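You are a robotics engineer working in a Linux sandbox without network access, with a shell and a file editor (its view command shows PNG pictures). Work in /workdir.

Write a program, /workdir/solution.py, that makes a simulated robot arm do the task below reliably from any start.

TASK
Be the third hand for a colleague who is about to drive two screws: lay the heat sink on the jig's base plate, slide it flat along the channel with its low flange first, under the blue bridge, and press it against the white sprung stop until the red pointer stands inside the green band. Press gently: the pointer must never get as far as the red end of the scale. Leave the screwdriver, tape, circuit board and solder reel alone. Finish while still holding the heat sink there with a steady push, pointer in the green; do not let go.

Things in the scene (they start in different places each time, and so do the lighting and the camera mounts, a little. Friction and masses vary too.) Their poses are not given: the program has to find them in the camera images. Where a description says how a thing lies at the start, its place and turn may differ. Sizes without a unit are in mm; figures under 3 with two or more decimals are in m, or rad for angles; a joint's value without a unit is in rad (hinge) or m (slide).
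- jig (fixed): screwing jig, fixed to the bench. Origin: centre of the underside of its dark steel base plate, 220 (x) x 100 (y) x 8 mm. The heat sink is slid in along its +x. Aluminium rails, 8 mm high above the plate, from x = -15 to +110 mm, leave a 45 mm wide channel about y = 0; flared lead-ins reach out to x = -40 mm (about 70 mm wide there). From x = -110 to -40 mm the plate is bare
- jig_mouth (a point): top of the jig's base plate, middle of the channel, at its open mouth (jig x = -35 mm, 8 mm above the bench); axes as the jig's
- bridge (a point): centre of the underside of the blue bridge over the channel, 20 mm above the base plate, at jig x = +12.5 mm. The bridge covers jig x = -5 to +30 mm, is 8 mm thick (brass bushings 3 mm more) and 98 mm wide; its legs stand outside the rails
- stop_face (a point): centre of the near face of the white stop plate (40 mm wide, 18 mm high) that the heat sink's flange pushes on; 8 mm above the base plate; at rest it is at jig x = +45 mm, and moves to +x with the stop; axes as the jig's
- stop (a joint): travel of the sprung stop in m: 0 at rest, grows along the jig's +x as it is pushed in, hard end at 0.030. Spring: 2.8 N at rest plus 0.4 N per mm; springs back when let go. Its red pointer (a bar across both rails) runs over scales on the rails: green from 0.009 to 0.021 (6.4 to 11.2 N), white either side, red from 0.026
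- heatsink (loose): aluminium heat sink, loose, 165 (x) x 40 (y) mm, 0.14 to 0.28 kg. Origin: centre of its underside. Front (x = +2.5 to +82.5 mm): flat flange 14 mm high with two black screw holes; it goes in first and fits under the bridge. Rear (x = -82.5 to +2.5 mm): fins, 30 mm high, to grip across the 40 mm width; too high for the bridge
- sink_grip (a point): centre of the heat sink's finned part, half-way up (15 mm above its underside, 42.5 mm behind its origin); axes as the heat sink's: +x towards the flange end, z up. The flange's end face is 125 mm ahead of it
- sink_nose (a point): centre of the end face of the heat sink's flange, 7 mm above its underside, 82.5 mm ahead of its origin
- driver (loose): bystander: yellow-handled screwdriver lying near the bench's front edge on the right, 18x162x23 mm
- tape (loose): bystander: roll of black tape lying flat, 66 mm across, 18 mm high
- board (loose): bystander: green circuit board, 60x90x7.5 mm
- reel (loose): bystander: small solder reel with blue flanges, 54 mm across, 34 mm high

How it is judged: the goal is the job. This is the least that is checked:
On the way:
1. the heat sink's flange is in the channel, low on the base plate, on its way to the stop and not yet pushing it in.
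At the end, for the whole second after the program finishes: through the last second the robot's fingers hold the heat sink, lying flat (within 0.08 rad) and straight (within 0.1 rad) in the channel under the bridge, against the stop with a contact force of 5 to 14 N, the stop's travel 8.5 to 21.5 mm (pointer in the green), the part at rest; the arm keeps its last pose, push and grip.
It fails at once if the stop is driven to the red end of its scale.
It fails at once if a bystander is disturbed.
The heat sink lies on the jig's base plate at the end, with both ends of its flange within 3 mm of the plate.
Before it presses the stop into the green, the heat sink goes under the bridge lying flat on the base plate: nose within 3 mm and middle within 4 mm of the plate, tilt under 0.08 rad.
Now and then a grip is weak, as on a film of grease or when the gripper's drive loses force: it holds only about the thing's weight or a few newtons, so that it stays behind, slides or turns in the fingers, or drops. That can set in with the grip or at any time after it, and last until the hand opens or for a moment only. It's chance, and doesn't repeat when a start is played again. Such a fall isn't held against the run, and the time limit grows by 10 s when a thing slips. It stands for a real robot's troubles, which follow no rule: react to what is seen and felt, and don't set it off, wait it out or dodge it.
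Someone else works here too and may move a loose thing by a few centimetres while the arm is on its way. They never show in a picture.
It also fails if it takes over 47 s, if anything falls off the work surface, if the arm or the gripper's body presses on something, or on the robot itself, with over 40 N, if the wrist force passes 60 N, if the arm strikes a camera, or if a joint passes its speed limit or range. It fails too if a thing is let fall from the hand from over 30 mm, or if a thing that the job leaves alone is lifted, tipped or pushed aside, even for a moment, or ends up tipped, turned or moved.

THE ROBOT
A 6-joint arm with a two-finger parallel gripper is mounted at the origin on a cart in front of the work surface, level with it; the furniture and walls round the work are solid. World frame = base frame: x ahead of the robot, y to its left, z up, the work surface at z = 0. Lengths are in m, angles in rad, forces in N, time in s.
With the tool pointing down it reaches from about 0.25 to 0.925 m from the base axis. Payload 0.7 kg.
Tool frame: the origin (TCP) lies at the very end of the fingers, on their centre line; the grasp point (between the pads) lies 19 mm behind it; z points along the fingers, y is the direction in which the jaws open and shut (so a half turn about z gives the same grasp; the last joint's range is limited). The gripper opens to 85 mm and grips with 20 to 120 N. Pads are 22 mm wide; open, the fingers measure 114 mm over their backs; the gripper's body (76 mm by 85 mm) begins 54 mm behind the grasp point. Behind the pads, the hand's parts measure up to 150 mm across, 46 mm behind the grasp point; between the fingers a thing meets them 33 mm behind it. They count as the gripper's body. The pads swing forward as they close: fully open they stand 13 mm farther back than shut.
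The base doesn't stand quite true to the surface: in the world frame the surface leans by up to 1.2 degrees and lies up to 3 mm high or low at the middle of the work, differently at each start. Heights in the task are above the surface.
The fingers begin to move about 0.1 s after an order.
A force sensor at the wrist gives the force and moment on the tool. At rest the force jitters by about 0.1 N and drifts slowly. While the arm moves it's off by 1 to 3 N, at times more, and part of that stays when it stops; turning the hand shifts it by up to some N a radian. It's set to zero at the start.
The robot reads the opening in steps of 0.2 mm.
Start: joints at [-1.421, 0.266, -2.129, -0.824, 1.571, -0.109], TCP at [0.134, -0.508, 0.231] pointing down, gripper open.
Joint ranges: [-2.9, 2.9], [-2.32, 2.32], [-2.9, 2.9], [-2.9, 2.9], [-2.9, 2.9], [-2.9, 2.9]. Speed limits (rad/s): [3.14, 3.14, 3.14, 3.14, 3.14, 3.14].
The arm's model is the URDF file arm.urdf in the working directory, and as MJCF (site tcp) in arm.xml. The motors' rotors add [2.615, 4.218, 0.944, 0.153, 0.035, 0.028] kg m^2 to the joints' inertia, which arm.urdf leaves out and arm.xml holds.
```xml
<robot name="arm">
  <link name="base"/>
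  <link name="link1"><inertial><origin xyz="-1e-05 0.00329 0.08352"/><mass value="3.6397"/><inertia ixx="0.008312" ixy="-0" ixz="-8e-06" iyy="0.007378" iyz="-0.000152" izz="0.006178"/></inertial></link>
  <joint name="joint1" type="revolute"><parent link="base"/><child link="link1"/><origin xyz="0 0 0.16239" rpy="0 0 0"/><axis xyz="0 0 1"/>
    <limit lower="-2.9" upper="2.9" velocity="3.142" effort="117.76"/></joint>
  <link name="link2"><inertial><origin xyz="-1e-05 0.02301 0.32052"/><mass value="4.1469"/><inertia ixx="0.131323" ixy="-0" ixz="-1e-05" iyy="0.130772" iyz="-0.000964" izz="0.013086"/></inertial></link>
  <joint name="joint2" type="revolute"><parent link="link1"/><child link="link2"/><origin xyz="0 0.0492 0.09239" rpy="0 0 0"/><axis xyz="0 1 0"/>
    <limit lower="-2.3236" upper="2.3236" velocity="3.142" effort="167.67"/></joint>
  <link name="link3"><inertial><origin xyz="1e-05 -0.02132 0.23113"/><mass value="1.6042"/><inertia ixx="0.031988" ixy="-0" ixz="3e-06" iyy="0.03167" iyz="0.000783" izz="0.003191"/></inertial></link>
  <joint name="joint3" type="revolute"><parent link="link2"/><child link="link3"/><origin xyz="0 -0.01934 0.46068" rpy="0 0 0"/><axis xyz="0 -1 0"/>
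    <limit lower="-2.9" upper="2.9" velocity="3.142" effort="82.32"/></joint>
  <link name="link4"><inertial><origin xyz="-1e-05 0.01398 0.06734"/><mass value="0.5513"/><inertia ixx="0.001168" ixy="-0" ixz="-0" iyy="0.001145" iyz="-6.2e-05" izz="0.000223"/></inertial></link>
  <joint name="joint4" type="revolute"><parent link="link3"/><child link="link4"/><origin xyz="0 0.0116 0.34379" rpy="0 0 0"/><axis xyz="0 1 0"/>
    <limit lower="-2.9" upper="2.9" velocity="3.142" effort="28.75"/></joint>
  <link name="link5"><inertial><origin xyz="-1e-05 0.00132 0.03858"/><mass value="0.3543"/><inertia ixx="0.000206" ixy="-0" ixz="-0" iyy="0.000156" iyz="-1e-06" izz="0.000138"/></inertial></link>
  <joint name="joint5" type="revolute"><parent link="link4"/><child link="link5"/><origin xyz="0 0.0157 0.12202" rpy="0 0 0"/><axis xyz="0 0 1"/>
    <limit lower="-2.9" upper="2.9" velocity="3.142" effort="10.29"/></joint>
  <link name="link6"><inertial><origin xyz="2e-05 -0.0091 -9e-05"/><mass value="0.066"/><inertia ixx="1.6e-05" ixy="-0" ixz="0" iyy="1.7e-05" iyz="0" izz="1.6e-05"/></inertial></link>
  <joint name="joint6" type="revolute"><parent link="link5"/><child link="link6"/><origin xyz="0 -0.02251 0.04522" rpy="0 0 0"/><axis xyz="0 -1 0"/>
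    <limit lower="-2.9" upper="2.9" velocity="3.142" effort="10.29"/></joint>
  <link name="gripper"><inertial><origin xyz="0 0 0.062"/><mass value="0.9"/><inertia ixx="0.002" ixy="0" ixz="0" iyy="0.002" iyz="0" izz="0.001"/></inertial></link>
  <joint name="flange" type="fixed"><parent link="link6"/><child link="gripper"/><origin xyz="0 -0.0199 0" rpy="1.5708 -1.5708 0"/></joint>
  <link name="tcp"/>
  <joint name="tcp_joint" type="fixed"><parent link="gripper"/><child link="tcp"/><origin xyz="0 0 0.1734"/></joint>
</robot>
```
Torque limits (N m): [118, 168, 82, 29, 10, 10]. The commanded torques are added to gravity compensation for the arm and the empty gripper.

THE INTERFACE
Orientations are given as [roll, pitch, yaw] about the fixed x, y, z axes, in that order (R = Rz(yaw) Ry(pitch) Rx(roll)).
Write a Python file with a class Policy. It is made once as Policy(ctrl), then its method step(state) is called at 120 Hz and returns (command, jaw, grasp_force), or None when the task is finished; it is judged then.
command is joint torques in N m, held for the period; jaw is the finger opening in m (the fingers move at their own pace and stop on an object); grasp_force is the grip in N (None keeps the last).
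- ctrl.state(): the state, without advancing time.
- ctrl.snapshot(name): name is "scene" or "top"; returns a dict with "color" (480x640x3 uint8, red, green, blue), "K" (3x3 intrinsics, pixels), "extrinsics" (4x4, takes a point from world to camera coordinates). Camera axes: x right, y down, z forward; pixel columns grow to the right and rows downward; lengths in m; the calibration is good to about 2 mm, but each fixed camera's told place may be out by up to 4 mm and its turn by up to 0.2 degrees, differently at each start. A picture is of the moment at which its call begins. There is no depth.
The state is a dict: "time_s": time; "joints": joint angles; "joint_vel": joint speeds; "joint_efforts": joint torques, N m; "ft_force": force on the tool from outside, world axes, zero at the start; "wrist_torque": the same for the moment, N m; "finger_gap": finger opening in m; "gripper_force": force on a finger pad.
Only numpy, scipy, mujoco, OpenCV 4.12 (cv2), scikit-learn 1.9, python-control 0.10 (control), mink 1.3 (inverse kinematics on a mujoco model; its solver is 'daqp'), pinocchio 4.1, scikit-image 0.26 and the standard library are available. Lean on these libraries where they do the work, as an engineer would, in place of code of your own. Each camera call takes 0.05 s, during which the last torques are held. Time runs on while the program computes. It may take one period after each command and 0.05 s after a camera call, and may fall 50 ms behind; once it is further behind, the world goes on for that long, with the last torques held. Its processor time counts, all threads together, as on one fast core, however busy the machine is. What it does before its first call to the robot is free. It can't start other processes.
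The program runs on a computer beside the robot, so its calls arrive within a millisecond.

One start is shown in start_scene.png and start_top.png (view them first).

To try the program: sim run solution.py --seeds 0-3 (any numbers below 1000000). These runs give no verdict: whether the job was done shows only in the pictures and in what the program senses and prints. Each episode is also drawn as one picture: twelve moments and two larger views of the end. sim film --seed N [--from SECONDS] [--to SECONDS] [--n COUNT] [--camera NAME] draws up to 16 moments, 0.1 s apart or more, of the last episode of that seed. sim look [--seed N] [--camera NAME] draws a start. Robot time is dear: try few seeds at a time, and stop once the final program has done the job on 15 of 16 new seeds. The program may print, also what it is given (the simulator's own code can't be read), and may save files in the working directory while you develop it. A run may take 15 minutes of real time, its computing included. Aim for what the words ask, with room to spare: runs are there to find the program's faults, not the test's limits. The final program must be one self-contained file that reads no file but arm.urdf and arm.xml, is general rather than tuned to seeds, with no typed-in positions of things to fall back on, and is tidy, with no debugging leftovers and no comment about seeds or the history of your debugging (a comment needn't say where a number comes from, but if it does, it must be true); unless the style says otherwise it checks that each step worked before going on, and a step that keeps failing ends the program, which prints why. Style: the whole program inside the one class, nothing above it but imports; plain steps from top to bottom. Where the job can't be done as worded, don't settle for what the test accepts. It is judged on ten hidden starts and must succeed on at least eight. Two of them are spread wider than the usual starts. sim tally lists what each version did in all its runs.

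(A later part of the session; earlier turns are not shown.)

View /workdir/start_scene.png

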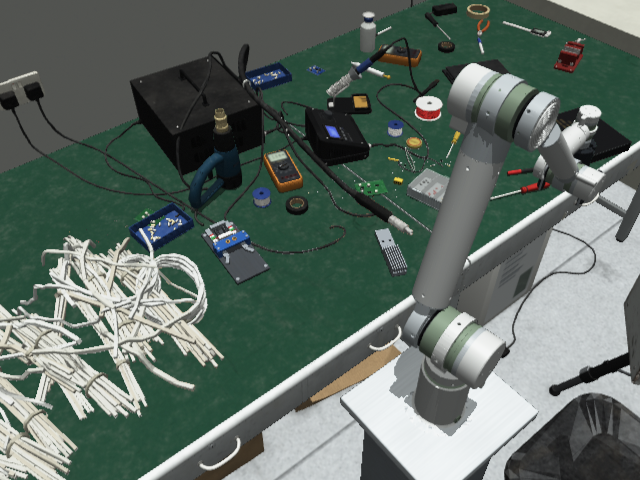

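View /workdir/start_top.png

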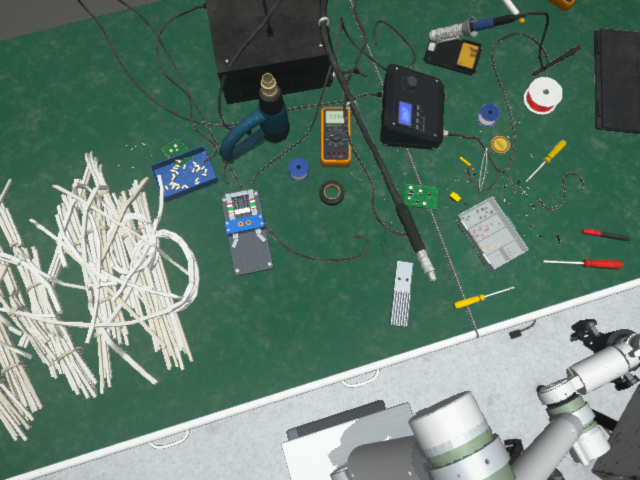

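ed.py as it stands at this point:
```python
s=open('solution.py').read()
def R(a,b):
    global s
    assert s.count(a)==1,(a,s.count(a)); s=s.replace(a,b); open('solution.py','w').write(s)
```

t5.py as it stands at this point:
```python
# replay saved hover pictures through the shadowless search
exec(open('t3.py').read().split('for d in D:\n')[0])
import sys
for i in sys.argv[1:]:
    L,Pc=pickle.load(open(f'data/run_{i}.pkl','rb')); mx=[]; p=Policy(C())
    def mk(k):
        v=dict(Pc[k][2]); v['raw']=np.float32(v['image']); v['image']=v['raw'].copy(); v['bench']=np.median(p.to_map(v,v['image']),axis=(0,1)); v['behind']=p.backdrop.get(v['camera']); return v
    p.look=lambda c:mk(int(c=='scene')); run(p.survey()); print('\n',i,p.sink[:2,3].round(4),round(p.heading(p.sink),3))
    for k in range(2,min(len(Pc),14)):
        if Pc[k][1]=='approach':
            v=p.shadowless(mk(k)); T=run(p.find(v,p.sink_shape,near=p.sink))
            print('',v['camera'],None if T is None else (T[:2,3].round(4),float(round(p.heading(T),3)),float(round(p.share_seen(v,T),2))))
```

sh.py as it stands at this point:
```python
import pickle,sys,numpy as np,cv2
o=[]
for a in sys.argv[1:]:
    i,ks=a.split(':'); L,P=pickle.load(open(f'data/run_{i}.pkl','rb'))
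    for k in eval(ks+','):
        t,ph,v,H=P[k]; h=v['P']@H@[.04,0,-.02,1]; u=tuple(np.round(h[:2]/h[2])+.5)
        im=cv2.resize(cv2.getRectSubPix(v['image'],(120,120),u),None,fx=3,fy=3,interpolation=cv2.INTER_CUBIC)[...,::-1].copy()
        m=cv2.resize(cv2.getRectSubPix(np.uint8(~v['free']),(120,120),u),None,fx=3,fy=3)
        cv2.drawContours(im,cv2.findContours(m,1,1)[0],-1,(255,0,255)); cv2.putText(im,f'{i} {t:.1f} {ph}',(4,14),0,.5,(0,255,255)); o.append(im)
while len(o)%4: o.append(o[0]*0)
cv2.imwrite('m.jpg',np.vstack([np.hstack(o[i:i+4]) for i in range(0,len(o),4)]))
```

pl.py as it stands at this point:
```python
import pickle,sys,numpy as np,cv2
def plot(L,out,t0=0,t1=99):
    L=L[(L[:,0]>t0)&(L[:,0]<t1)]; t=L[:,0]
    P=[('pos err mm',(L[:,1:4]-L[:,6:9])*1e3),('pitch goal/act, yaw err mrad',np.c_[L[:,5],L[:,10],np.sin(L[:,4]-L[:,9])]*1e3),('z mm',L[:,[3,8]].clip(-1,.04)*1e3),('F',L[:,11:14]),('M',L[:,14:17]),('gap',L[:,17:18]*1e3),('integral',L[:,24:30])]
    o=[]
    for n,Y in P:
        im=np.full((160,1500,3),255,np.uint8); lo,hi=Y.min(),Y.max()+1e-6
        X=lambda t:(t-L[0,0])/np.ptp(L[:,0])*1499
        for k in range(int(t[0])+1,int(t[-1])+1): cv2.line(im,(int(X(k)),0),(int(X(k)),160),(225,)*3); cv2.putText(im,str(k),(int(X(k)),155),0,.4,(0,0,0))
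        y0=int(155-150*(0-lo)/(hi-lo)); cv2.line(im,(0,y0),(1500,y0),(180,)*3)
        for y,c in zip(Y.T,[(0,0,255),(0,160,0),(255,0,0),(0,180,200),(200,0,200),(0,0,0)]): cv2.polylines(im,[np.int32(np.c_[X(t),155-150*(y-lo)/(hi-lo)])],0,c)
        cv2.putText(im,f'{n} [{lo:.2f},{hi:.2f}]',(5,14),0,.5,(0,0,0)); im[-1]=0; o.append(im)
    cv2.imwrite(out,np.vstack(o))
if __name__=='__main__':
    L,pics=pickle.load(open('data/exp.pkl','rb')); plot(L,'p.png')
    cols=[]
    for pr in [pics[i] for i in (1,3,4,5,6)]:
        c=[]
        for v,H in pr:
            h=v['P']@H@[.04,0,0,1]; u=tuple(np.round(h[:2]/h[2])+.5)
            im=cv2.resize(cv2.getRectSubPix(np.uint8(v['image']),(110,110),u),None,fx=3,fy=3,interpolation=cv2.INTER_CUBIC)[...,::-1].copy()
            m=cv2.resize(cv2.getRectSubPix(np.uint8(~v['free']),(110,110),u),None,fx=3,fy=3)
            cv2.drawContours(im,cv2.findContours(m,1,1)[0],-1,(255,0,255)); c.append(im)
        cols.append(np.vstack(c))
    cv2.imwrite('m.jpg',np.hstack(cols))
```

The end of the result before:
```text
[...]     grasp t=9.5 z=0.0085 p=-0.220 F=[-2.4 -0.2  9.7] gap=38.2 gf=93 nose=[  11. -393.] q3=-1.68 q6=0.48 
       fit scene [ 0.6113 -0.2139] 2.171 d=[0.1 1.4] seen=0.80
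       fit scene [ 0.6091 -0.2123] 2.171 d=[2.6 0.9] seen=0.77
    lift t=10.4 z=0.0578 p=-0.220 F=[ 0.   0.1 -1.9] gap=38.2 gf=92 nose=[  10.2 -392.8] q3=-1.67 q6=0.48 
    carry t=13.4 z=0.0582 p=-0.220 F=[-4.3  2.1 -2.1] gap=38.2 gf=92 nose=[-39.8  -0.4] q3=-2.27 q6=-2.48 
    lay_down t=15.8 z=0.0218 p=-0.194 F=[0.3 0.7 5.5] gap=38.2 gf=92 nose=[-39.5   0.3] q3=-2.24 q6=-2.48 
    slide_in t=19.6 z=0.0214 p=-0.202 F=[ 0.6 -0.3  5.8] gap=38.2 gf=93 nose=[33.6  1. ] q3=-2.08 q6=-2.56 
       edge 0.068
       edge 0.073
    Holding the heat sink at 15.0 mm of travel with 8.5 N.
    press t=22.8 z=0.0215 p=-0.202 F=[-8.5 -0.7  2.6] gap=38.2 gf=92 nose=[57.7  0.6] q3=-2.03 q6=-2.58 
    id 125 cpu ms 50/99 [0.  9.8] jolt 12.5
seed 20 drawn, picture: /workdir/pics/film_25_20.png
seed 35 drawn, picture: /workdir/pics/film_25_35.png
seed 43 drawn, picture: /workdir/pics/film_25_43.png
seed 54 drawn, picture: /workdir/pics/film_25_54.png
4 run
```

```bash
cd /workdir; python - <<'E'
from ed import R
R('''                colours[label, :3] = np.median(image[labels == label], axis=0)
''','''                alike = labels > 0 if faces is self.sink_shape else labels == label
                colours[label, :3] = np.median(image[alike], axis=0)
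''')
R('''            allowed = np.hypot(x - near[0, 3], y - near[1, 3]) < 0.09
''','''            allowed = np.hypot(x - near[0, 3], y - near[1, 3]) < 0.08
            sight = near[:3, 3] + np.linalg.solve(view["P"][:, :3], view["P"][:, 3])
            overhead[:2, 2:] -= np.outer(sight[:2] / sight[2] / self.CELL, [1, -0.02])   # seen at a slant
''')
E
python t5.py 7469 125 5093 4697 1887 1128 7077 7120;  python -c "
from pl import *
L,p=pickle.load(open('data/run_7469.pkl','rb')); plot(L,'p.png',16,25)"
```

View /workdir/p.png

```text
 0.78 0.82 0.73
 7469 [ 0.5123 -0.243 ] 3.082
 0.35 top None
 0.8 scene (array([ 0.4902, -0.265 ]), 3.082, 0.52)
 0.35 top None
 0.79 scene (array([ 0.5029, -0.2656]), 3.085, 0.51)
 0.35 top None
 0.81 scene (array([ 0.5084, -0.2662]), 3.087, 0.57)
 0.61 0.84 0.35 0.82
 125 [ 0.6089 -0.1917] 2.17
 0.72 top (array([ 0.613 , -0.2131]), 2.184, 0.41)
 0.85 scene (array([ 0.6126, -0.2132]), 2.173, 0.9)
 0.77 top (array([ 0.6131, -0.2131]), 2.189, 0.55)
 0.86 scene (array([ 0.6126, -0.2131]), 2.175, 0.95)
 0.78 top (array([ 0.6132, -0.213 ]), 2.193, 0.6)
 0.86 scene (array([ 0.6127, -0.2131]), 2.176, 0.97)
 0.73 0.73 0.73
 5093 [ 0.4787 -0.2568] 1.064
 0.76 top (array([ 0.4594, -0.2415]), 1.102, 0.42)
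 0.83 scene (array([ 0.4571, -0.2427]), 1.057, 0.66)
 0.79 top (array([ 0.4577, -0.2406]), 1.065, 0.45)
 0.82 scene (array([ 0.4572, -0.2428]), 1.054, 0.66)
 0.81 0.82 0.65
 4697 [ 0.4869 -0.2256] 0.034
 0.77 top (array([ 0.4885, -0.226 ]), 0.031, 0.38)
 0.78 scene (array([ 0.4872, -0.2253]), 0.006, 0.7)
 0.8 0.8 0.74
 1887 [ 0.6008 -0.1038] 2.552
 0.77 top (array([ 0.601, -0.103]), 2.567, 0.49)
 0.77 scene (array([ 0.6016, -0.1046]), 2.553, 1.0)
 0.35 top None
 0.71 scene (array([ 0.5974, -0.1325]), -2.868, 0.84)
 0.56 0.84 0.35 0.78
 1128 [ 0.4645 -0.2071] -1.794
 0.79 top (array([ 0.4657, -0.2095]), -1.814, 0.37)
 0.7 scene (array([ 0.4647, -0.207 ]), -1.781, 0.43)
 0.8 top (array([ 0.4682, -0.2106]), -1.804, 0.39)
 0.69 scene (array([ 0.467 , -0.2081]), -1.796, 0.42)
 0.79 0.78 0.72
 7077 [ 0.4606 -0.2705] -2.151
 0.72 top (array([ 0.4618, -0.2727]), -2.168, 0.48)
 0.67 scene (array([ 0.4573, -0.2666]), -2.203, 0.38)
 0.78 0.86 0.73
 7120 [ 0.4543 -0.0396] 0.932
 0.35 top None
 0.69 scene (array([ 0.4706, -0.047 ]), 0.926, 0.76)
 0.35 top None
 0.7 scene (array([ 0.4706, -0.0469]), 0.923, 0.83)
Traceback (most recent call last):
  File "<string>", line 3, in <module>
    L,p=pickle.load(open('data/run_7469.pkl','rb')); plot(L,'p.png',16,25)
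                                                     ~~~~^^^^^^^^^^^^^^^^^
  File "/workdir/pl.py", line 10, in plot
    y0=int(155-150*(0-lo)/(hi-lo)); cv2.line(im,(0,y0),(1500,y0),(180,)*3)
                                    ~~~~~~~~^^^^^^^^^^^^^^^^^^^^^^^^^^^^^^
cv2.error: OpenCV(4.12.0) :-1: error: (-5:Bad argument) in function 'line'
> Overload resolution failed:
>  - Can't parse 'pt1'. Sequence item with index 1 has a wrong type
>  - Can't parse 'pt1'. Sequence item with index 1 has a wrong type
```

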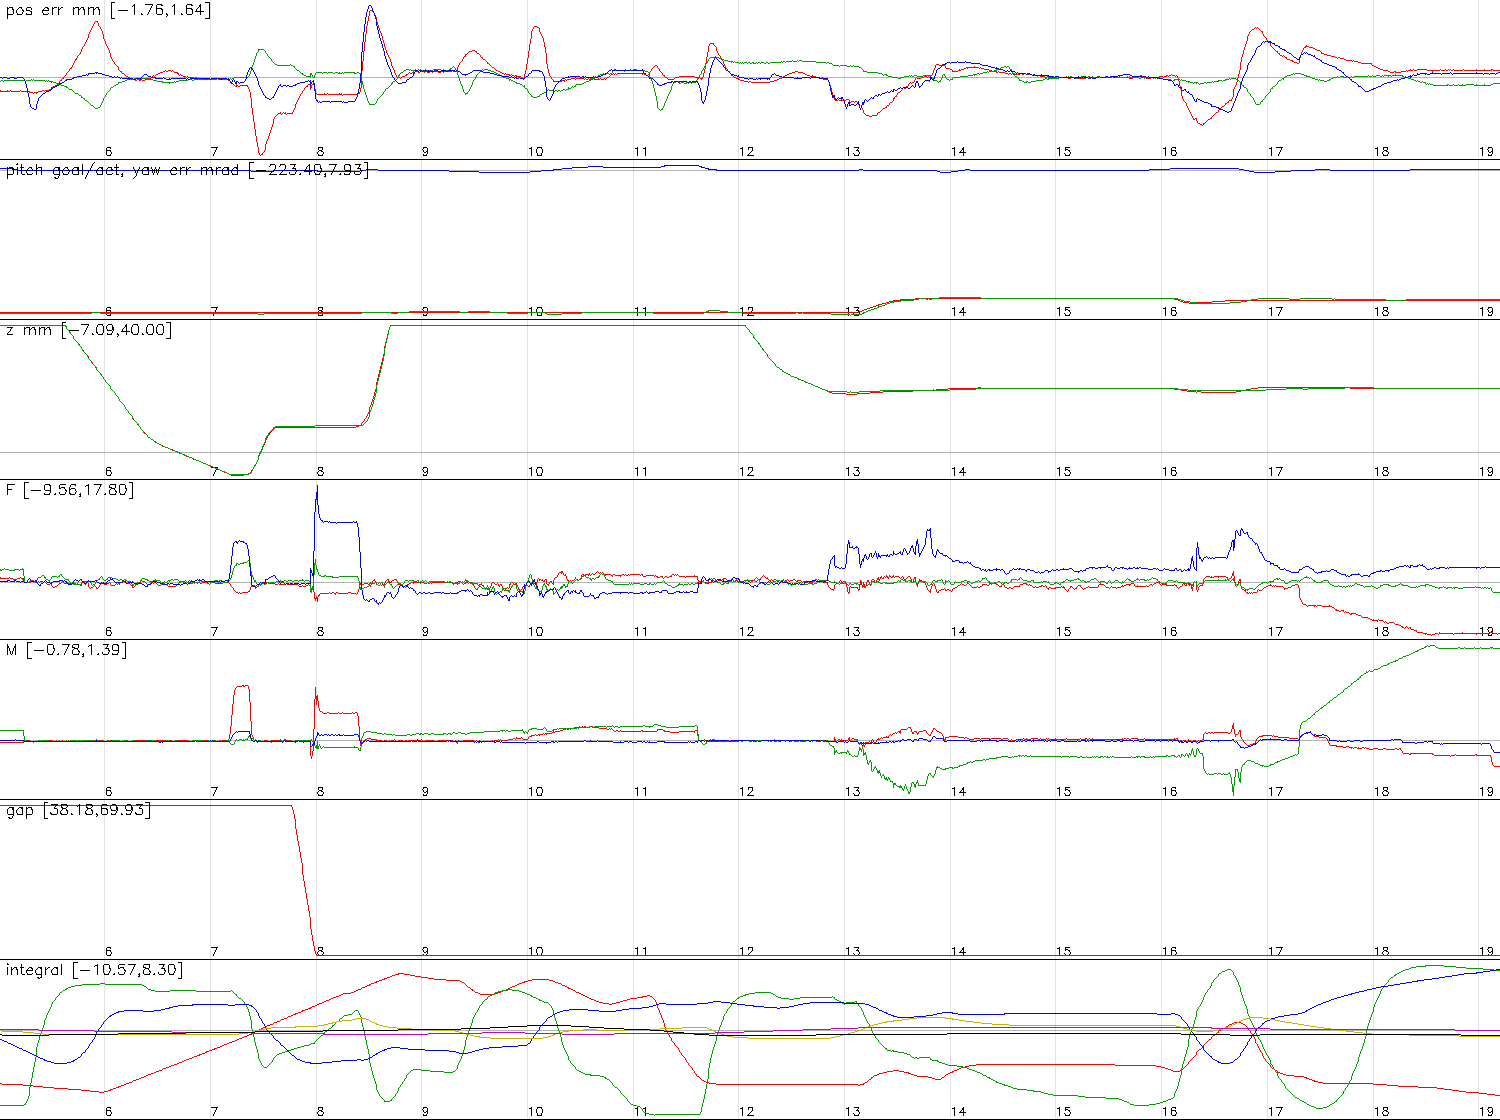

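```bash
cd /workdir; sed -i 's/Y.max()+1e-6/Y.max()+1e-2/' pl.py; python sh.py 7469:2,3,5,7
```

View /workdir/m.jpg

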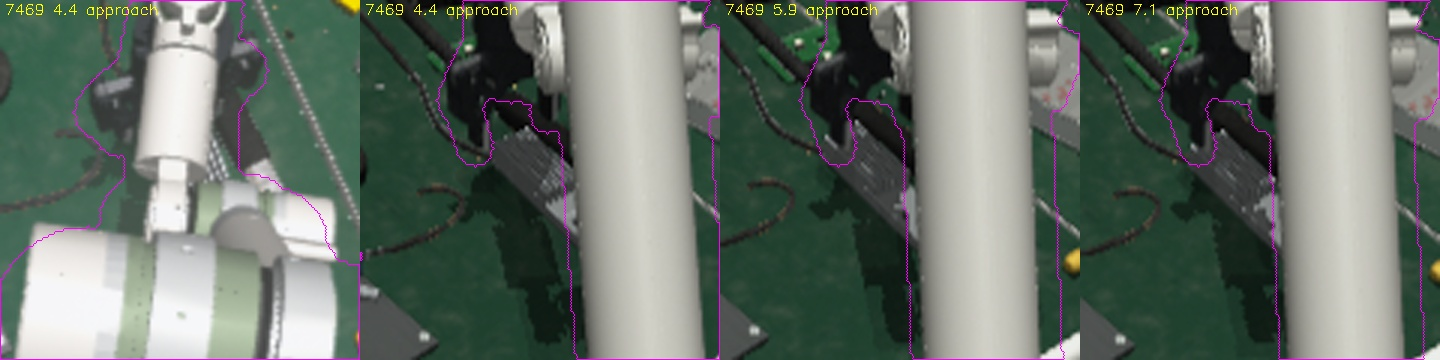

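```bash
cd /workdir; python - <<'E'
from ed import R
R('''            view = max(views, key=lambda v: self.share_seen(v, self.sink))
            seen = None
            if self.share_seen(view, self.sink) > 0.35:
                seen = yield from self.find(view, self.sink_shape, near=self.sink)
            if seen is None or self.share_seen(view, seen) < 0.35:
''','''            view = max(views, key=lambda v: self.well_seen(v, self.sink) + self.share_seen(v, self.sink))
            seen = yield from self.find(view, self.sink_shape, near=self.sink)
            if seen is None or not self.well_seen(view, seen):
''')
R('''    def outline(''','''    def well_seen(self, view, sink):
        """Whether a shadowless view shows enough of the heat sink, and one end against bare bench."""
        bare = view["free"] & (view["behind"]["image"][..., 0] < 1.3 * view["bench"][0])
        ends = self.box("grey", 75, 95, -20, 20, 0, 14), self.box("grey", -95, -75, -20, 20, 0, 30)
        clearest = max(bare[self.outline(view, end, sink) > 0].mean() for end in ends)
        return clearest > 0.8 and self.share_seen(view, sink) > 0.35

    def outline(''')
E
cat > fault.txt <<'E'

def F(s,r):
    tq,jaw,g=r; ph,dt,mode={7120:('carry',.8,'drop'),4697:('lay_down',.6,'drop'),5093:('press',1.9,'drop'),7077:('slide_in',1.2,'drop')}[s.id]
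    if not hasattr(s,'ft') and s.phase==ph and s.time>s.t0+dt: s.ft=s.time; print('FAULT',ph,round(s.time,1))
    if hasattr(s,'ft') and s.time<s.ft+.35: jaw=.044
    return tq,jaw,g
Policy.FAULT=F
E
cat solution.py devtail.txt fault.txt > devf.py; sim run devf.py --seeds 2,43,20,10
```

```text
seed 2: ran (48.18 s)
  peaks (forces smoothed over 0.04 s; joint_speed as a share of its limit): {'wrist_N': 13.12, 'joint_speed': 0.63}; upsets: ['heatsink was moved 19 mm at 2.6 s']
  printed:
       fit top [0.6301 0.1009] -0.204 d=[-0.2  0.8] seen=1.00
       fit top [ 0.4562 -0.0413] 0.932 d=[-0.3 -1.8] seen=1.00
       fit scene [0.6238 0.1066] -0.204 d=[-1.5  1.3] seen=1.00
       edge 0.0585
       fit scene [ 0.4705 -0.0469] 0.926 d=[2.8 1.4] seen=0.76
       fit scene [ 0.4705 -0.047 ] 0.932 d=[-0.1 -0. ] seen=0.76
       fit scene [ 0.4705 -0.0468] 0.921 d=[-1.2 -1.5] seen=0.84
       fit scene [ 0.4704 -0.0468] 0.932 d=[-0.  0.] seen=0.84
    approach t=4.9 z=0.0554 p=-0.220 F=[0.7 2.3 0.4] gap=69.9 gf=0 nose=[ -88.9 -103.4] q3=-2.53 q6=-1.31 
    grasp t=8.4 z=0.0085 p=-0.220 F=[-2.1  1.5 10.7] gap=38.2 gf=91 nose=[ -89.3 -103.4] q3=-2.52 q6=-1.31 
       fit scene [ 0.4699 -0.0461] 0.935 d=[0.2 1.3] seen=0.70
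       fit scene [ 0.4686 -0.0453] 0.935 d=[-0.2  1.5] seen=0.72
    lift t=9.4 z=0.0578 p=-0.220 F=[-0.2  0.1 -2.1] gap=38.2 gf=90 nose=[ -89.6 -103.4] q3=-2.53 q6=-1.31 
    FAULT carry 10.2
    Attempt 1 failed at 10.5 s: the grip gave way on the move.
    let_go t=12.7 z=0.0700 p=-0.220 F=[ 1.  -0.7  0.1] gap=69.9 gf=0 nose=[-42.7 -41.1] q3=-2.56 q6=-0.06 
       fit top [0.4866 0.044 ] -0.113 d=[ 1.7 -0.7] seen=1.00
    find_sink_again t=14.8 z=0.1500 p=0.000 F=[ 2.   0.2 -0.5] gap=69.9 gf=0 nose=[  -5.8 -395.7] q3=-2.29 q6=-0.04 
       fit scene [0.4873 0.0444] -0.104 d=[-9.8  7.2] seen=0.60
       fit scene [0.487  0.0439] -0.113 d=[-0.2 -0.5] seen=0.60
    approach t=16.9 z=0.0551 p=-0.220 F=[ 1.3 -0.6 -0.2] gap=69.9 gf=0 nose=[-44.7 -78.3] q3=-2.59 q6=0.10 
    grasp t=20.2 z=0.0106 p=-0.220 F=[-0.8  0.3  6.1] gap=38.2 gf=91 nose=[-44.2 -78.9] q3=-2.56 q6=0.10 
       fit scene [0.4881 0.0478] -0.116 d=[0.7 4.1] seen=0.46
       fit scene [0.4867 0.0479] -0.116 d=[-1.4 -0.1] seen=0.45
    lift t=21.2 z=0.0599 p=-0.220 F=[-0.2  0.2 -1.9] gap=38.2 gf=90 nose=[-44.5 -78.9] q3=-2.59 q6=0.10 
    carry t=22.1 z=0.0598 p=-0.220 F=[ 0.2 -0.2 -1.7] gap=38.2 gf=90 nose=[-40.1  -0.3] q3=-2.47 q6=0.39 
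    lay_down t=24.6 z=0.0199 p=-0.204 F=[-0.3  0.9  6.9] gap=38.2 gf=91 nose=[-39.6  -0.1] q3=-2.44 q6=0.39 
    Attempt 2 failed at 26.0 s: the heat sink is caught in the channel.
    let_go t=27.3 z=0.0700 p=-0.204 F=[-0.3  0.2  1.9] gap=69.9 gf=0 nose=[-14.9   1. ] q3=-2.39 q6=0.37 
       fit top [0.5349 0.1274] -0.224 d=[-0.8  2.3] seen=1.00
    find_sink_again t=29.5 z=0.1500 p=0.000 F=[ 0.5 -0.2  1.8] gap=69.9 gf=0 nose=[  -7.7 -366.6] q3=-2.29 q6=0.34 
       fit scene [0.5378 0.1223] -0.226 d=[-4.6  6.1] seen=0.35
       fit scene [0.5378 0.1224] -0.224 d=[0.  0.1] seen=0.35
    approach t=31.5 z=0.0549 p=-0.220 F=[-0.3 -0.   1.8] gap=69.9 gf=0 nose=[-14.2   4. ] q3=-2.39 q6=0.40 
    grasp t=34.8 z=0.0116 p=-0.220 F=[-4.1 -3.1  9.8] gap=38.9 gf=88 nose=[-13.9   3.2] q3=-2.37 q6=0.40 
    lift t=35.5 z=0.0612 p=-0.220 F=[-0.1  0.4 -2.1] gap=38.7 gf=89 nose=[-13.8   3.9] q3=-2.39 q6=0.40 
    carry t=36.1 z=0.0613 p=-0.220 F=[-0.2  0.6 -2. ] gap=38.7 gf=90 nose=[-40.3   1.1] q3=-2.46 q6=0.39 
    lay_down t=39.4 z=0.0118 p=-0.199 F=[ 0.2 -1.2  6.8] gap=38.7 gf=90 nose=[-39.4  -1.5] q3=-2.44 q6=0.39 
    slide_in t=43.4 z=0.0118 p=-0.206 F=[ 0.8 -0.4  6.4] gap=38.7 gf=90 nose=[33.4  0.1] q3=-2.25 q6=0.33 
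       edge 0.067
    id 7120 cpu ms 50/99 [0.  9.5] jolt 18.5
       edge 0.0735
    Holding the heat sink at 15.0 mm of travel with 8.8 N.
    press t=46.9 z=0.0121 p=-0.206 F=[-8.8 -0.2  2.6] gap=38.7 gf=89 nose=[61.1 -0.5] q3=-2.18 q6=0.32 
    id 7120 cpu ms 50/99 [0.  9.5] jolt 18.5
seed 43: ran (42.2 s)
  peaks (forces smoothed over 0.04 s; joint_speed as a share of its limit): {'wrist_N': 10.67, 'joint_speed': 0.54}
  printed:
       fit top [0.5449 0.0446] 0.216 d=[-0.2 -0.3] seen=1.00
       fit top [ 0.486 -0.227] 0.042 d=[ 1. -2.] seen=1.00
       fit scene [0.5478 0.0466] 0.210 d=[-1.8  2. ] seen=1.00
       edge 0.0585
       fit scene [ 0.487  -0.2253] 0.007 d=[ 2.  -0.4] seen=0.71
       fit scene [ 0.4864 -0.2255] 0.042 d=[-0.6 -0.2] seen=0.70
    approach t=3.7 z=0.0549 p=-0.220 F=[-1.7 -0.1 -0.1] gap=69.9 gf=0 nose=[ -34.8 -267. ] q3=-2.43 q6=-0.66 
    grasp t=6.9 z=0.0125 p=-0.220 F=[-0.2  1.1  7.3] gap=38.2 gf=93 nose=[ -34.  -267.1] q3=-2.41 q6=-0.66 
       fit scene [ 0.4873 -0.2248] 0.043 d=[0.1 1.8] seen=0.44
       fit scene [ 0.4862 -0.225 ] 0.043 d=[-1.1 -0.2] seen=0.47
    lift t=8.1 z=0.0618 p=-0.220 F=[-0.1  0.2 -2.7] gap=38.2 gf=92 nose=[ -34.4 -266.7] q3=-2.43 q6=-0.66 
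    carry t=9.5 z=0.0620 p=-0.220 F=[-0.4  0.1 -2.9] gap=38.2 gf=92 nose=[-39.9  -0.4] q3=-2.79 q6=-0.36 
    FAULT lay_down 10.1
    lay_down t=14.4 z=0.0318 p=-0.156 F=[-2.   0.2  1.8] gap=35.5 gf=91 nose=[-42.9   0.4] q3=-2.75 q6=-0.36 
    Attempt 1 failed at 16.6 s: the heat sink is caught in the channel.
    let_go t=18.4 z=0.0700 p=-0.156 F=[ 0.3 -0.1  3.1] gap=69.9 gf=0 nose=[-32.    0.9] q3=-2.72 q6=-0.35 
       fit top [0.429  0.0216] 0.214 d=[-0.5  1.8] seen=1.00
    find_sink_again t=20.5 z=0.1501 p=0.000 F=[0.5 0.6 2.6] gap=69.9 gf=0 nose=[ -91.  -338.8] q3=-2.29 q6=-0.29 
       fit scene [0.4259 0.0188] 0.153 d=[-3.8  4.1] seen=0.48
       fit scene [0.4257 0.0213] 0.214 d=[0.4 2.5] seen=0.49
    approach t=22.7 z=0.0551 p=-0.220 F=[ 0.4 -0.   2.8] gap=69.9 gf=0 nose=[-36.5   1.7] q3=-2.77 q6=-0.35 
    grasp t=26.1 z=0.0105 p=-0.220 F=[ 0.6 -0.7  6.2] gap=38.6 gf=91 nose=[-36.1   1.7] q3=-2.74 q6=-0.35 
    lift t=26.9 z=0.0599 p=-0.220 F=[-0.2 -0.3 -3. ] gap=38.6 gf=90 nose=[-36.4   1.8] q3=-2.77 q6=-0.35 
    carry t=27.4 z=0.0609 p=-0.220 F=[ 0.   0.1 -3.1] gap=38.6 gf=90 nose=[-40.6  -1.7] q3=-2.79 q6=-0.35 
    lay_down t=33.4 z=0.0137 p=-0.131 F=[-0.6  0.6  2.4] gap=38.6 gf=91 nose=[-40.7   3.4] q3=-2.72 q6=-0.34 
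    slide_in t=37.4 z=0.0141 p=-0.131 F=[1.2 0.2 5.2] gap=38.6 gf=91 nose=[33.5  0.2] q3=-2.50 q6=-0.30 
       edge 0.0685
       edge 0.0735
    Holding the heat sink at 15.0 mm of travel with 8.8 N.
    press t=40.9 z=0.0146 p=-0.131 F=[-9.  -1.9  2.2] gap=38.6 gf=91 nose=[61.3 -0. ] q3=-2.42 q6=-0.27 
    id 4697 cpu ms 50/99 [0. 9.] jolt 15.2
seed 20: ran (45.35 s)
  peaks (forces smoothed over 0.04 s; joint_speed as a share of its limit): {'wrist_N': 12.32, 'joint_speed': 0.65}; upsets: ['heatsink was moved 26 mm at 2.4 s']
  printed:
       fit top [0.5426 0.1457] 0.042 d=[-2.4  0.7] seen=1.00
       fit top [ 0.4787 -0.2581] 1.075 d=[-0.9 -4.7] seen=1.00
       fit scene [0.5449 0.1461] 0.035 d=[-0.1  1.1] seen=1.00
       edge 0.059
       fit scene [ 0.457  -0.2427] 1.058 d=[ 3.  -0.7] seen=0.66
       fit scene [ 0.4573 -0.2431] 1.075 d=[-0.2 -0.4] seen=0.66
       fit scene [ 0.4571 -0.2428] 1.053 d=[ 3.  -0.8] seen=0.67
       fit scene [ 0.4575 -0.2432] 1.075 d=[-0.2 -0.5] seen=0.66
    approach t=4.7 z=0.0549 p=-0.100 F=[-8.7 -3.3 -0.3] gap=69.9 gf=0 nose=[ -59.5 -314.1] q3=-2.29 q6=-1.77 
    grasp t=8.0 z=0.0108 p=-0.100 F=[0.7 0.2 4.5] gap=38.2 gf=90 nose=[ -59.7 -314.2] q3=-2.28 q6=-1.77 
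    Attempt 1 failed at 8.4 s: the grip gave way on the move.
    let_go t=10.5 z=0.0697 p=-0.100 F=[-0.2  0.2 -0.7] gap=69.9 gf=0 nose=[ -60.7 -313.8] q3=-2.28 q6=-1.77 
       fit top [ 0.4608 -0.2431] 1.086 d=[-2.3 -2.3] seen=1.00
    find_sink_again t=12.6 z=0.1500 p=0.000 F=[-0.8  3.1  0.1] gap=69.9 gf=0 nose=[-236.6 -522. ] q3=-2.29 q6=-1.74 
       fit scene [ 0.4611 -0.2445] 1.080 d=[ 1.  -0.7] seen=0.66
       fit scene [ 0.4612 -0.2446] 1.086 d=[-0.1 -0.2] seen=0.66
    approach t=14.6 z=0.0551 p=-0.100 F=[ 0.1  0.2 -0.5] gap=69.9 gf=0 nose=[ -57.3 -314.2] q3=-2.28 q6=-1.78 
    grasp t=17.9 z=0.0108 p=-0.100 F=[ 0.7  2.8 11.7] gap=38.2 gf=91 nose=[ -56.9 -313.8] q3=-2.27 q6=-1.78 
       fit scene [ 0.4633 -0.2449] 1.088 d=[-0.6 -2.7] seen=0.59
       fit scene [ 0.4622 -0.2449] 1.088 d=[-0.6  1. ] seen=0.59
    lift t=18.9 z=0.0605 p=-0.100 F=[-0.1 -0.1 -2. ] gap=38.2 gf=90 nose=[ -57.5 -313.9] q3=-2.28 q6=-1.78 
    carry t=20.9 z=0.0603 p=-0.100 F=[-2.4  4.  -2.4] gap=38.2 gf=90 nose=[-40.2  -0.4] q3=-2.66 q6=0.17 
    lay_down t=23.7 z=0.0131 p=-0.102 F=[ 0.7 -0.4  6.5] gap=38.2 gf=91 nose=[-38.9   0.1] q3=-2.64 q6=0.17 
    slide_in t=27.7 z=0.0139 p=-0.111 F=[-0.1 -0.5  7.7] gap=38.2 gf=91 nose=[33.2  1.8] q3=-2.44 q6=0.15 
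       edge 0.068
    FAULT press 29.6
    Attempt 2 failed at 29.7 s: no firm grip on the fins (42 mm, 47 N).
    let_go t=31.6 z=0.0698 p=-0.111 F=[0.1 0.1 2.5] gap=69.9 gf=0 nose=[44.6  2. ] q3=-2.42 q6=0.15 
       fit top [0.485  0.1409] 0.047 d=[0.  0.9] seen=0.84
    find_sink_again t=33.6 z=0.1500 p=0.000 F=[-0.7  2.7  2.8] gap=69.9 gf=0 nose=[  20.6 -340.3] q3=-2.29 q6=0.14 
    grasp t=38.8 z=0.0151 p=-0.220 F=[-1.3  3.8  8.8] gap=38.6 gf=88 nose=[24.5 -1.6] q3=-2.52 q6=0.14 
    slide_in t=40.0 z=0.0152 p=-0.210 F=[-1.3  0.5  4.1] gap=38.4 gf=89 nose=[31.7 -0.3] q3=-2.49 q6=0.15 
       edge 0.0675
       edge 0.074
       edge 0.074
    Holding the heat sink at 15.0 mm of travel with 8.0 N.
    press t=44.0 z=0.0155 p=-0.210 F=[-8.   4.7  0.9] gap=38.4 gf=90 nose=[59.2  0.8] q3=-2.41 q6=0.13 
    id 5093 cpu ms 50/99 [0.  9.6] jolt 13.5
seed 10: ran (30.42 s)
  peaks (forces smoothed over 0.04 s; joint_speed as a share of its limit): {'wrist_N': 13.0, 'joint_speed': 0.6}
  printed:
       fit top [0.617 0.042] -0.169 d=[1.7 2.3] seen=1.00
       fit top [ 0.4599 -0.2701] -2.151 d=[0.2 0. ] seen=1.00
       fit scene [0.6194 0.0407] -0.166 d=[-0.8  0.6] seen=1.00
       edge 0.0585
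       fit top [ 0.4613 -0.2719] -2.173 d=[0.8 2.2] seen=0.50
       fit top [ 0.4606 -0.2713] -2.151 d=[-0.1 -1. ] seen=0.50
    approach t=3.6 z=0.0551 p=-0.220 F=[-1.1 -0.1 -0. ] gap=69.9 gf=0 nose=[-135.6 -409.6] q3=-2.22 q6=1.66 
    grasp t=6.9 z=0.0111 p=-0.220 F=[-1.3 -2.  12.6] gap=38.2 gf=91 nose=[-134.8 -410.1] q3=-2.21 q6=1.66 
    lift t=7.7 z=0.0603 p=-0.220 F=[ 0.4 -0.2 -2.4] gap=38.2 gf=90 nose=[-136.1 -409.6] q3=-2.22 q6=1.66 
    carry t=9.4 z=0.0607 p=-0.220 F=[ 0.8 -3.1 -2.7] gap=38.2 gf=90 nose=[-40.  -0.] q3=-2.55 q6=0.20 
    lay_down t=12.0 z=0.0219 p=-0.195 F=[-0.5  0.2  6. ] gap=38.2 gf=91 nose=[-39.8   0.4] q3=-2.52 q6=0.21 
    FAULT slide_in 13.2
    Attempt 1 failed at 13.3 s: no firm grip on the fins (42 mm, 47 N).
    let_go t=15.1 z=0.0700 p=-0.195 F=[-0.   0.4  2.2] gap=69.9 gf=0 nose=[-16.3   0.8] q3=-2.47 q6=0.20 
       fit top [0.5255 0.0597] -0.175 d=[ 0.5 -0.3] seen=1.00
    find_sink_again t=17.2 z=0.1500 p=0.000 F=[-1.6  0.3  2.6] gap=69.9 gf=0 nose=[ -32.4 -359.3] q3=-2.29 q6=0.18 
    grasp t=22.6 z=0.0127 p=-0.220 F=[-1.   0.6  7.1] gap=38.7 gf=90 nose=[-11.2   1.6] q3=-2.44 q6=0.21 
    slide_in t=25.0 z=0.0122 p=-0.205 F=[-0.9 -0.1  7.1] gap=38.7 gf=91 nose=[34.1  1.3] q3=-2.32 q6=0.19 
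       edge 0.068
       edge 0.074
       edge 0.074
    Holding the heat sink at 15.5 mm of travel with 8.9 N.
    press t=29.1 z=0.0119 p=-0.205 F=[-8.8  1.3  4.6] gap=38.7 gf=91 nose=[62.  1.] q3=-2.24 q6=0.17 
    id 7077 cpu ms 50/99 [0.  9.4] jolt 14.0
seed 2 drawn, picture: /workdir/pics/film_29_2.png
seed 10 drawn, picture: /workdir/pics/film_29_10.png
seed 20 drawn, picture: /workdir/pics/film_29_20.png
seed 43 drawn, picture: /workdir/pics/film_29_43.png
4 run
```

```bash
cd /workdir; python -c "
from pl import *
np.set_printoptions(suppress=True,linewidth=150)
L,p=pickle.load(open('data/run_7120.pkl','rb')); print(L[(L[:,0]>25.7)&(L[:,0]<26.15)][::4][:,[0,11,12,13,14,15,16]].round(2))
L,p=pickle.load(open('data/run_7469.pkl','rb')); print(L[(L[:,0]>17.7)&(L[:,0]<19.3)][::10][:,[0,11,12,13,14,15,16]].round(2))
L,p=pickle.load(open('data/run_4697.pkl','rb')); L[:,[5,10]]+=.2; plot(L,'p.png',28,41)"
```

View /workdir/p.png

```text
[[25.71 -1.11  0.1   2.9  -0.02 -0.26 -0.02]
 [25.74 -1.04  0.22  2.84 -0.03 -0.26 -0.02]
 [25.78 -1.08 -0.1   2.67 -0.06 -0.2  -0.05]
 [25.81 -1.29 -0.03  2.56 -0.1  -0.23 -0.07]
 [25.84 -1.08  0.13  2.39 -0.06 -0.24 -0.04]
 [25.88 -0.66  0.1   2.2  -0.04 -0.24 -0.02]
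 [25.91 -0.54  0.08  2.07 -0.02 -0.24 -0.01]
 [25.94 -2.69 -0.48  3.12 -0.13  0.12 -0.05]
 [25.98 -6.18 -1.3   4.21 -0.28  0.55 -0.11]
 [26.01 -7.64 -0.57  4.92 -0.27  0.72 -0.1 ]
 [26.04 -9.63 -1.57  5.68 -0.38  1.04 -0.06]
 [26.08 -7.13 -1.5   6.45 -0.41  0.53 -0.16]
 [26.11 -7.6  -1.38  7.26 -0.37  0.42 -0.11]
 [26.14 -8.91 -1.4   7.96 -0.43  0.58 -0.14]]
[[17.71  0.1   0.44  4.53  0.32 -0.53  0.09]
 [17.79 -0.76  0.51  4.17  0.2  -0.44  0.07]
 [17.88 -2.17  1.31  4.52  0.29 -0.16  0.12]
 [17.96 -3.02  1.07  4.52  0.27 -0.12  0.11]
 [18.04 -1.65  1.93  3.53  0.41 -0.1   0.18]
 [18.12 -2.2   0.98  3.21  0.27 -0.05  0.12]
 [18.21 -1.51  0.73  2.63  0.16 -0.12  0.06]
 [18.29 -0.18 -0.53  2.28 -0.   -0.23 -0.01]
 [18.38 -3.06 -0.1   2.87  0.1   0.21 -0.  ]
 [18.46 -5.34  0.43  4.65  0.12  0.35 -0.04]
 [18.54 -1.09 -0.24  1.84  0.02 -0.17 -0.02]
 [18.62 -0.34 -0.62  1.59 -0.01 -0.18 -0.02]
 [18.71 -0.44 -0.53  1.81  0.01 -0.19  0.01]
 [18.79 -0.39 -0.35  1.86  0.01 -0.2  -0.  ]
 [18.88 -0.38 -0.37  2.32  0.01 -0.2  -0.  ]
 [18.96 -0.99 -0.63  2.41  0.01 -0.2   0.01]
 [19.04 -1.15 -0.02  2.49  0.04 -0.21  0.02]
 [19.12 -0.8  -0.28  1.7   0.03 -0.21  0.01]
 [19.21 -0.42 -0.26  1.96  0.03 -0.22  0.  ]
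 [19.29 -0.75 -0.42  1.83  0.03 -0.23 -0.  ]]
```

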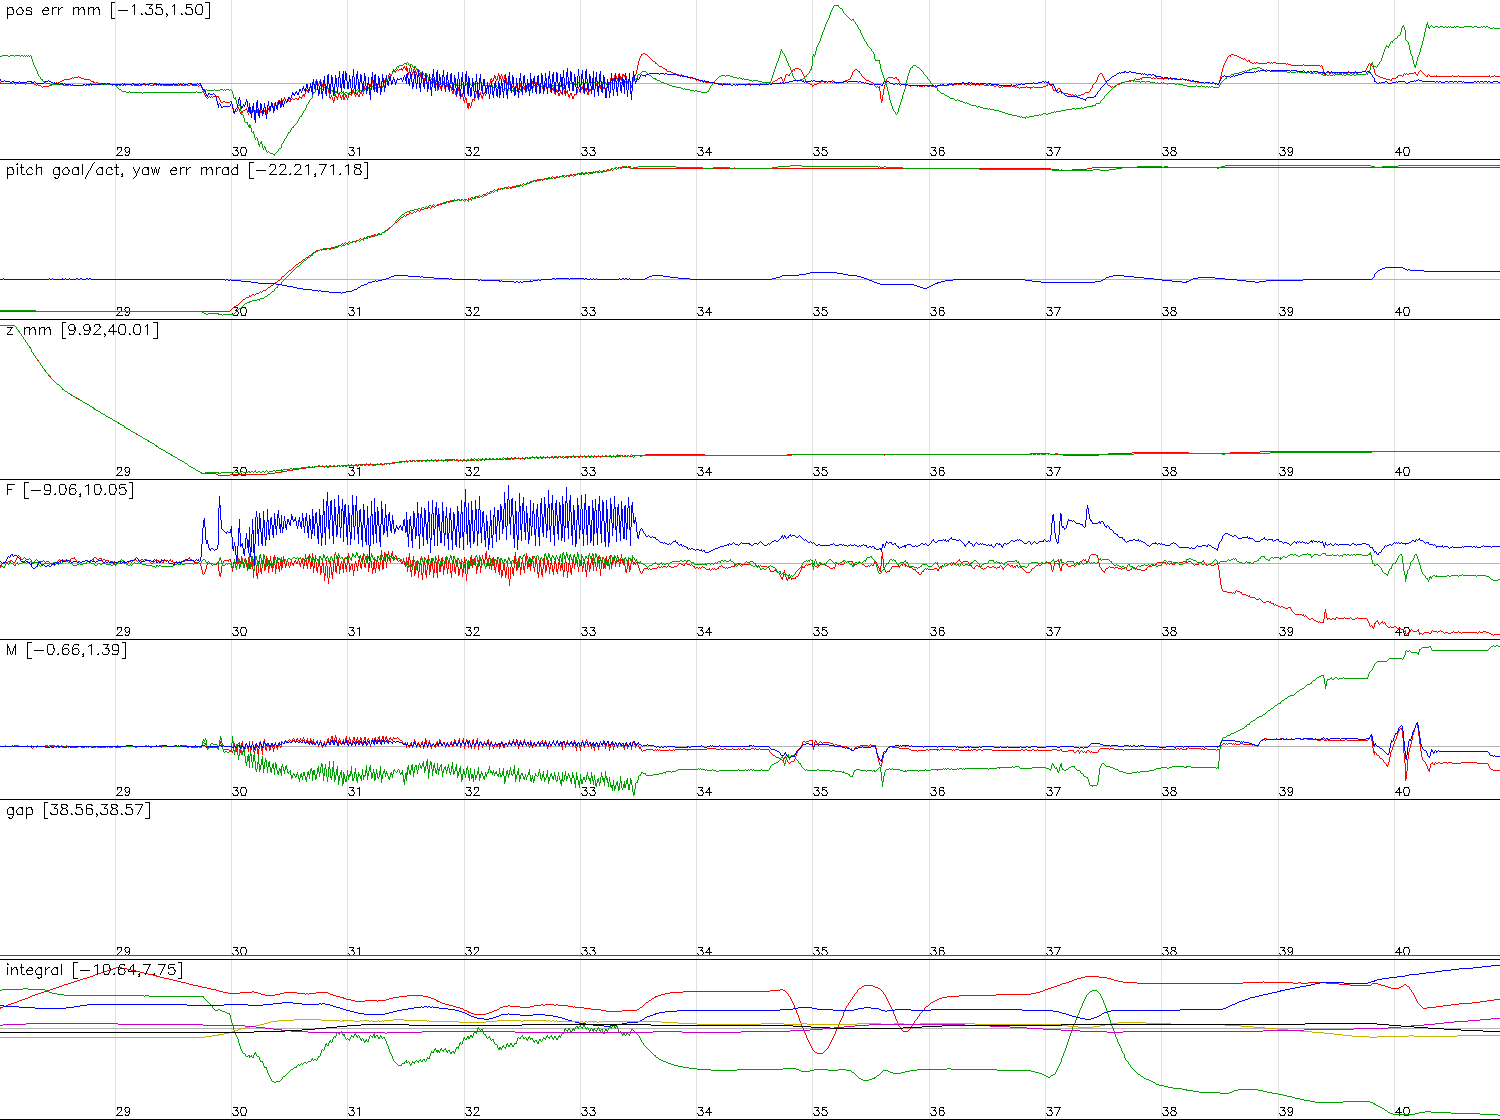

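```bash
cd /workdir; python - <<'E'
import ed
from ed import R
R('''        for x, speed in ((self.CHANNEL + 0.005, 0.018), (self.STOP - 0.012, 0.030)):
            arrived = yield from self.slide(max(x - self.nose_x(), 0.0), speed, max_push=9.0)
            self.check(arrived, "the heat sink is caught in the channel")
        yield from self.level()
''','''        for _ in range(4):
            if (yield from self.slide(max(self.CHANNEL + 0.012 - self.nose_x(), 0.0), 0.020, max_push=8.0)):
                break
            # A corner has caught; the moment that the side force does not explain tells which.
            caught_left = yield from self.average(lambda: self.moment[2] - 0.15 * self.force[1], 0.1)
            yield from self.move(self.offset(-0.004, -0.0025 * np.sign(caught_left)))
        arrived = yield from self.slide(max(self.STOP - 0.012 - self.nose_x(), 0.0), 0.030, max_push=8.0)
        self.check(arrived, "the heat sink is caught in the channel")
        yield from self.level()
''')
R('''            rubbing = abs(self.force[1]) > 1.2 and self.moment[2] * np.sign(self.force[1]) > 0.12
''','''            rubbing = (abs(self.force[1]) > 1.0 and self.moment[2] * np.sign(self.force[1]) > 0.08
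                       and self.nose_x() < self.STOP - 0.012)
''')
R("0.035 < self.gap < 0.043","0.037 < self.gap < 0.042")
R('''        yield from self.move(self.offset(up=0.015))
        self.jaw, self.grip''','''        propped = self.over_plate(self.NOSE - 0.01) and not self.over_plate(self.GRIP_AT + 0.008)
        yield from self.move(self.offset(up=0.021 if propped else 0.015))
        self.jaw, self.grip''')
R('''    def held_pose(''','''    def over_plate(self, along_sink):
        x, y, _ = self.in_jig(self.sink, along_sink)
        return abs(x) < -self.PLATE_EDGE and abs(y) < 0.05

    def held_pose(''')
R('''self.grasp(self.PLATE)
''','''self.grasp(self.PLATE)
                    yield from self.level()
''')
R("for _ in self.wait(4.0):","for _ in self.wait(5.0):")
R('''            history = history[-47:]''','''            self.rocking = True
            history = history[-47:]''')
R('''        torque = spring + drive + self.integral + self.FRICTION * np.tanh(v / 0.02)
''','''        torque = spring + drive + self.integral
        if not self.rocking:                     # inside the levelling loop it would chatter
            torque += self.FRICTION * np.tanh(v / 0.02)
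        self.rocking = False
''')
R("        self.integral = np.zeros(6)\n","        self.integral, self.rocking = np.zeros(6), False\n")
E
cat > fault.txt <<'E'

def F(s,r):
    tq,jaw,g=r
    if s.id==7120 and s.phase=='lift' and not hasattr(s,'ft'): s.ft=0; s.jig=s.jig@s.pose(0,.008); print('FAULT jig 8 mm left')
    if s.id==1128 and s.phase=='lift' and not hasattr(s,'ft'): s.ft=0; s.jig=s.jig@s.pose(0,-.010,yaw=.015); print('FAULT jig 10 mm right')
    if s.id==4697:
        if not hasattr(s,'ft') and s.phase=='lay_down' and s.time>s.t0+.3: s.ft=s.time; print('FAULT drop')
        if hasattr(s,'ft') and s.time<s.ft+.5: jaw=.05
    return tq,jaw,g
Policy.FAULT=F
E
cat solution.py devtail.txt fault.txt > devf.py; sim run devf.py --seeds 2,43,47 | grep -v "  fit"
```

```text
seed 2: ran (24.42 s)
  peaks (forces smoothed over 0.04 s; joint_speed as a share of its limit): {'wrist_N': 13.12, 'joint_speed': 0.64}; upsets: ['heatsink was moved 19 mm at 2.6 s']
  printed:
       edge 0.0585
    approach t=4.9 z=0.0554 p=-0.220 F=[0.7 2.3 0.4] gap=69.9 gf=0 nose=[ -88.9 -103.4] q3=-2.53 q6=-1.31 
    grasp t=8.4 z=0.0085 p=-0.220 F=[-2.1  1.5 10.7] gap=38.2 gf=91 nose=[ -89.3 -103.4] q3=-2.52 q6=-1.31 
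    FAULT jig 8 mm left
    lift t=9.4 z=0.0578 p=-0.220 F=[-0.2  0.1 -2.1] gap=38.2 gf=90 nose=[ -89.6 -111.4] q3=-2.53 q6=-1.31 
    carry t=11.1 z=0.0577 p=-0.220 F=[ 1.5 -0.5 -2. ] gap=38.2 gf=90 nose=[-40.1  -0.6] q3=-2.45 q6=0.41 
    lay_down t=13.6 z=0.0196 p=-0.198 F=[ 0.4 -0.3  6.8] gap=38.2 gf=91 nose=[-39.5  -0.1] q3=-2.43 q6=0.40 
    slide_in t=18.4 z=0.0195 p=-0.200 F=[1.1 0.6 5.7] gap=38.2 gf=91 nose=[ 33.3 -11. ] q3=-2.26 q6=0.33 
       edge 0.068
       edge 0.073
       edge 0.073
       edge 0.073
    Holding the heat sink at 14.5 mm of travel with 9.6 N.
    press t=23.1 z=0.0201 p=-0.200 F=[-9.6 -1.3  2.8] gap=38.2 gf=91 nose=[ 61.1 -10.8] q3=-2.18 q6=0.31 
    id 7120 cpu ms 50/99 [ 0.  11.2] jolt 18.5
seed 43: ran (34.44 s)
  peaks (forces smoothed over 0.04 s; joint_speed as a share of its limit): {'wrist_N': 22.61, 'joint_speed': 0.52}
  printed:
       edge 0.0585
    approach t=3.7 z=0.0549 p=-0.220 F=[-1.7 -0.1 -0.1] gap=69.9 gf=0 nose=[ -34.8 -267. ] q3=-2.43 q6=-0.66 
    grasp t=6.9 z=0.0125 p=-0.220 F=[-0.2  1.1  7.3] gap=38.2 gf=93 nose=[ -34.  -267.1] q3=-2.41 q6=-0.66 
    lift t=8.1 z=0.0618 p=-0.220 F=[-0.1  0.2 -2.7] gap=38.2 gf=92 nose=[ -34.4 -266.7] q3=-2.43 q6=-0.66 
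    carry t=9.5 z=0.0620 p=-0.220 F=[-0.4  0.1 -2.9] gap=38.2 gf=92 nose=[-39.9  -0.4] q3=-2.79 q6=-0.36 
    FAULT drop
    Attempt 1 failed at 10.6 s: the heat sink touched down too early.
    let_go t=11.7 z=0.0699 p=-0.220 F=[ 0.1 -0.1  2.8] gap=69.9 gf=0 nose=[-39.9  -0.4] q3=-2.79 q6=-0.36 
    find_sink_again t=13.8 z=0.1501 p=0.000 F=[0.4 0.8 3.1] gap=69.9 gf=0 nose=[ -90.7 -338.4] q3=-2.29 q6=-0.30 
    approach t=15.8 z=0.0551 p=-0.160 F=[-0.1 -0.   2.9] gap=69.9 gf=0 nose=[-55.6  -7.1] q3=-2.78 q6=-0.55 
    grasp t=19.2 z=0.0160 p=-0.160 F=[ 0.2 -0.1  5.9] gap=38.0 gf=92 nose=[-55.2  -6.4] q3=-2.76 q6=-0.55 
    lift t=20.0 z=0.0654 p=-0.160 F=[ 0.1 -0.4 -3.1] gap=38.0 gf=91 nose=[-55.6  -6.2] q3=-2.78 q6=-0.55 
    carry t=20.6 z=0.0659 p=-0.160 F=[ 0.2  0.1 -3.2] gap=38.0 gf=91 nose=[-40.1  -0.4] q3=-2.75 q6=-0.35 
    lay_down t=25.8 z=0.0202 p=-0.082 F=[ 0.3 -0.6  6.4] gap=38.0 gf=91 nose=[-40.9  -0.2] q3=-2.70 q6=-0.34 
    slide_in t=29.7 z=0.0204 p=-0.086 F=[ 0.4 -0.7  5.6] gap=38.0 gf=91 nose=[33.7 -0.4] q3=-2.48 q6=-0.29 
       edge 0.0685
       edge 0.0735
    Holding the heat sink at 15.0 mm of travel with 9.1 N.
    press t=33.1 z=0.0207 p=-0.086 F=[-9.1  0.4  2.3] gap=38.0 gf=91 nose=[61.  -0.8] q3=-2.40 q6=-0.27 
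    id 4697 cpu ms 50/99 [ 0.  10.5] jolt 15.9
seed 47: ran (20.92 s)
  peaks (forces smoothed over 0.04 s; joint_speed as a share of its limit): {'wrist_N': 16.38, 'joint_speed': 0.5}
  printed:
       edge 0.0585
    approach t=3.9 z=0.0551 p=-0.220 F=[-0.3 -0.8  0.1] gap=69.9 gf=0 nose=[-263.5 -486.7] q3=-2.35 q6=1.41 
    grasp t=7.3 z=0.0086 p=-0.220 F=[-2.6 -4.4 15.6] gap=38.2 gf=90 nose=[-262.9 -487.3] q3=-2.34 q6=1.41 
    FAULT jig 10 mm right
    lift t=8.1 z=0.0580 p=-0.220 F=[-0.   0.1 -2.7] gap=38.2 gf=90 nose=[-270.4 -473. ] q3=-2.35 q6=1.41 
    carry t=9.9 z=0.0582 p=-0.220 F=[ 2.6  0.3 -2.9] gap=38.2 gf=90 nose=[-40.1  -1.8] q3=-2.37 q6=0.15 
    lay_down t=12.8 z=0.0141 p=-0.201 F=[-0.2  0.7  6.1] gap=38.2 gf=91 nose=[-39.6  -1.5] q3=-2.35 q6=0.15 
    slide_in t=16.7 z=0.0138 p=-0.206 F=[1.1 0.1 4.5] gap=38.2 gf=91 nose=[33.1  8.1] q3=-2.14 q6=0.15 
       edge 0.069
       edge 0.0735
    Holding the heat sink at 15.0 mm of travel with 8.9 N.
    press t=19.6 z=0.0140 p=-0.206 F=[-8.9 -0.3  2.3] gap=38.2 gf=91 nose=[53.8  8. ] q3=-2.08 q6=0.14 
    id 1128 cpu ms 50/99 [ 0.  11.9] jolt 16.2
seed 2 drawn, picture: /workdir/pics/film_32_2.png
seed 43 drawn, picture: /workdir/pics/film_32_43.png
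seed 47 drawn, picture: /workdir/pics/film_32_47.png
3 run
```

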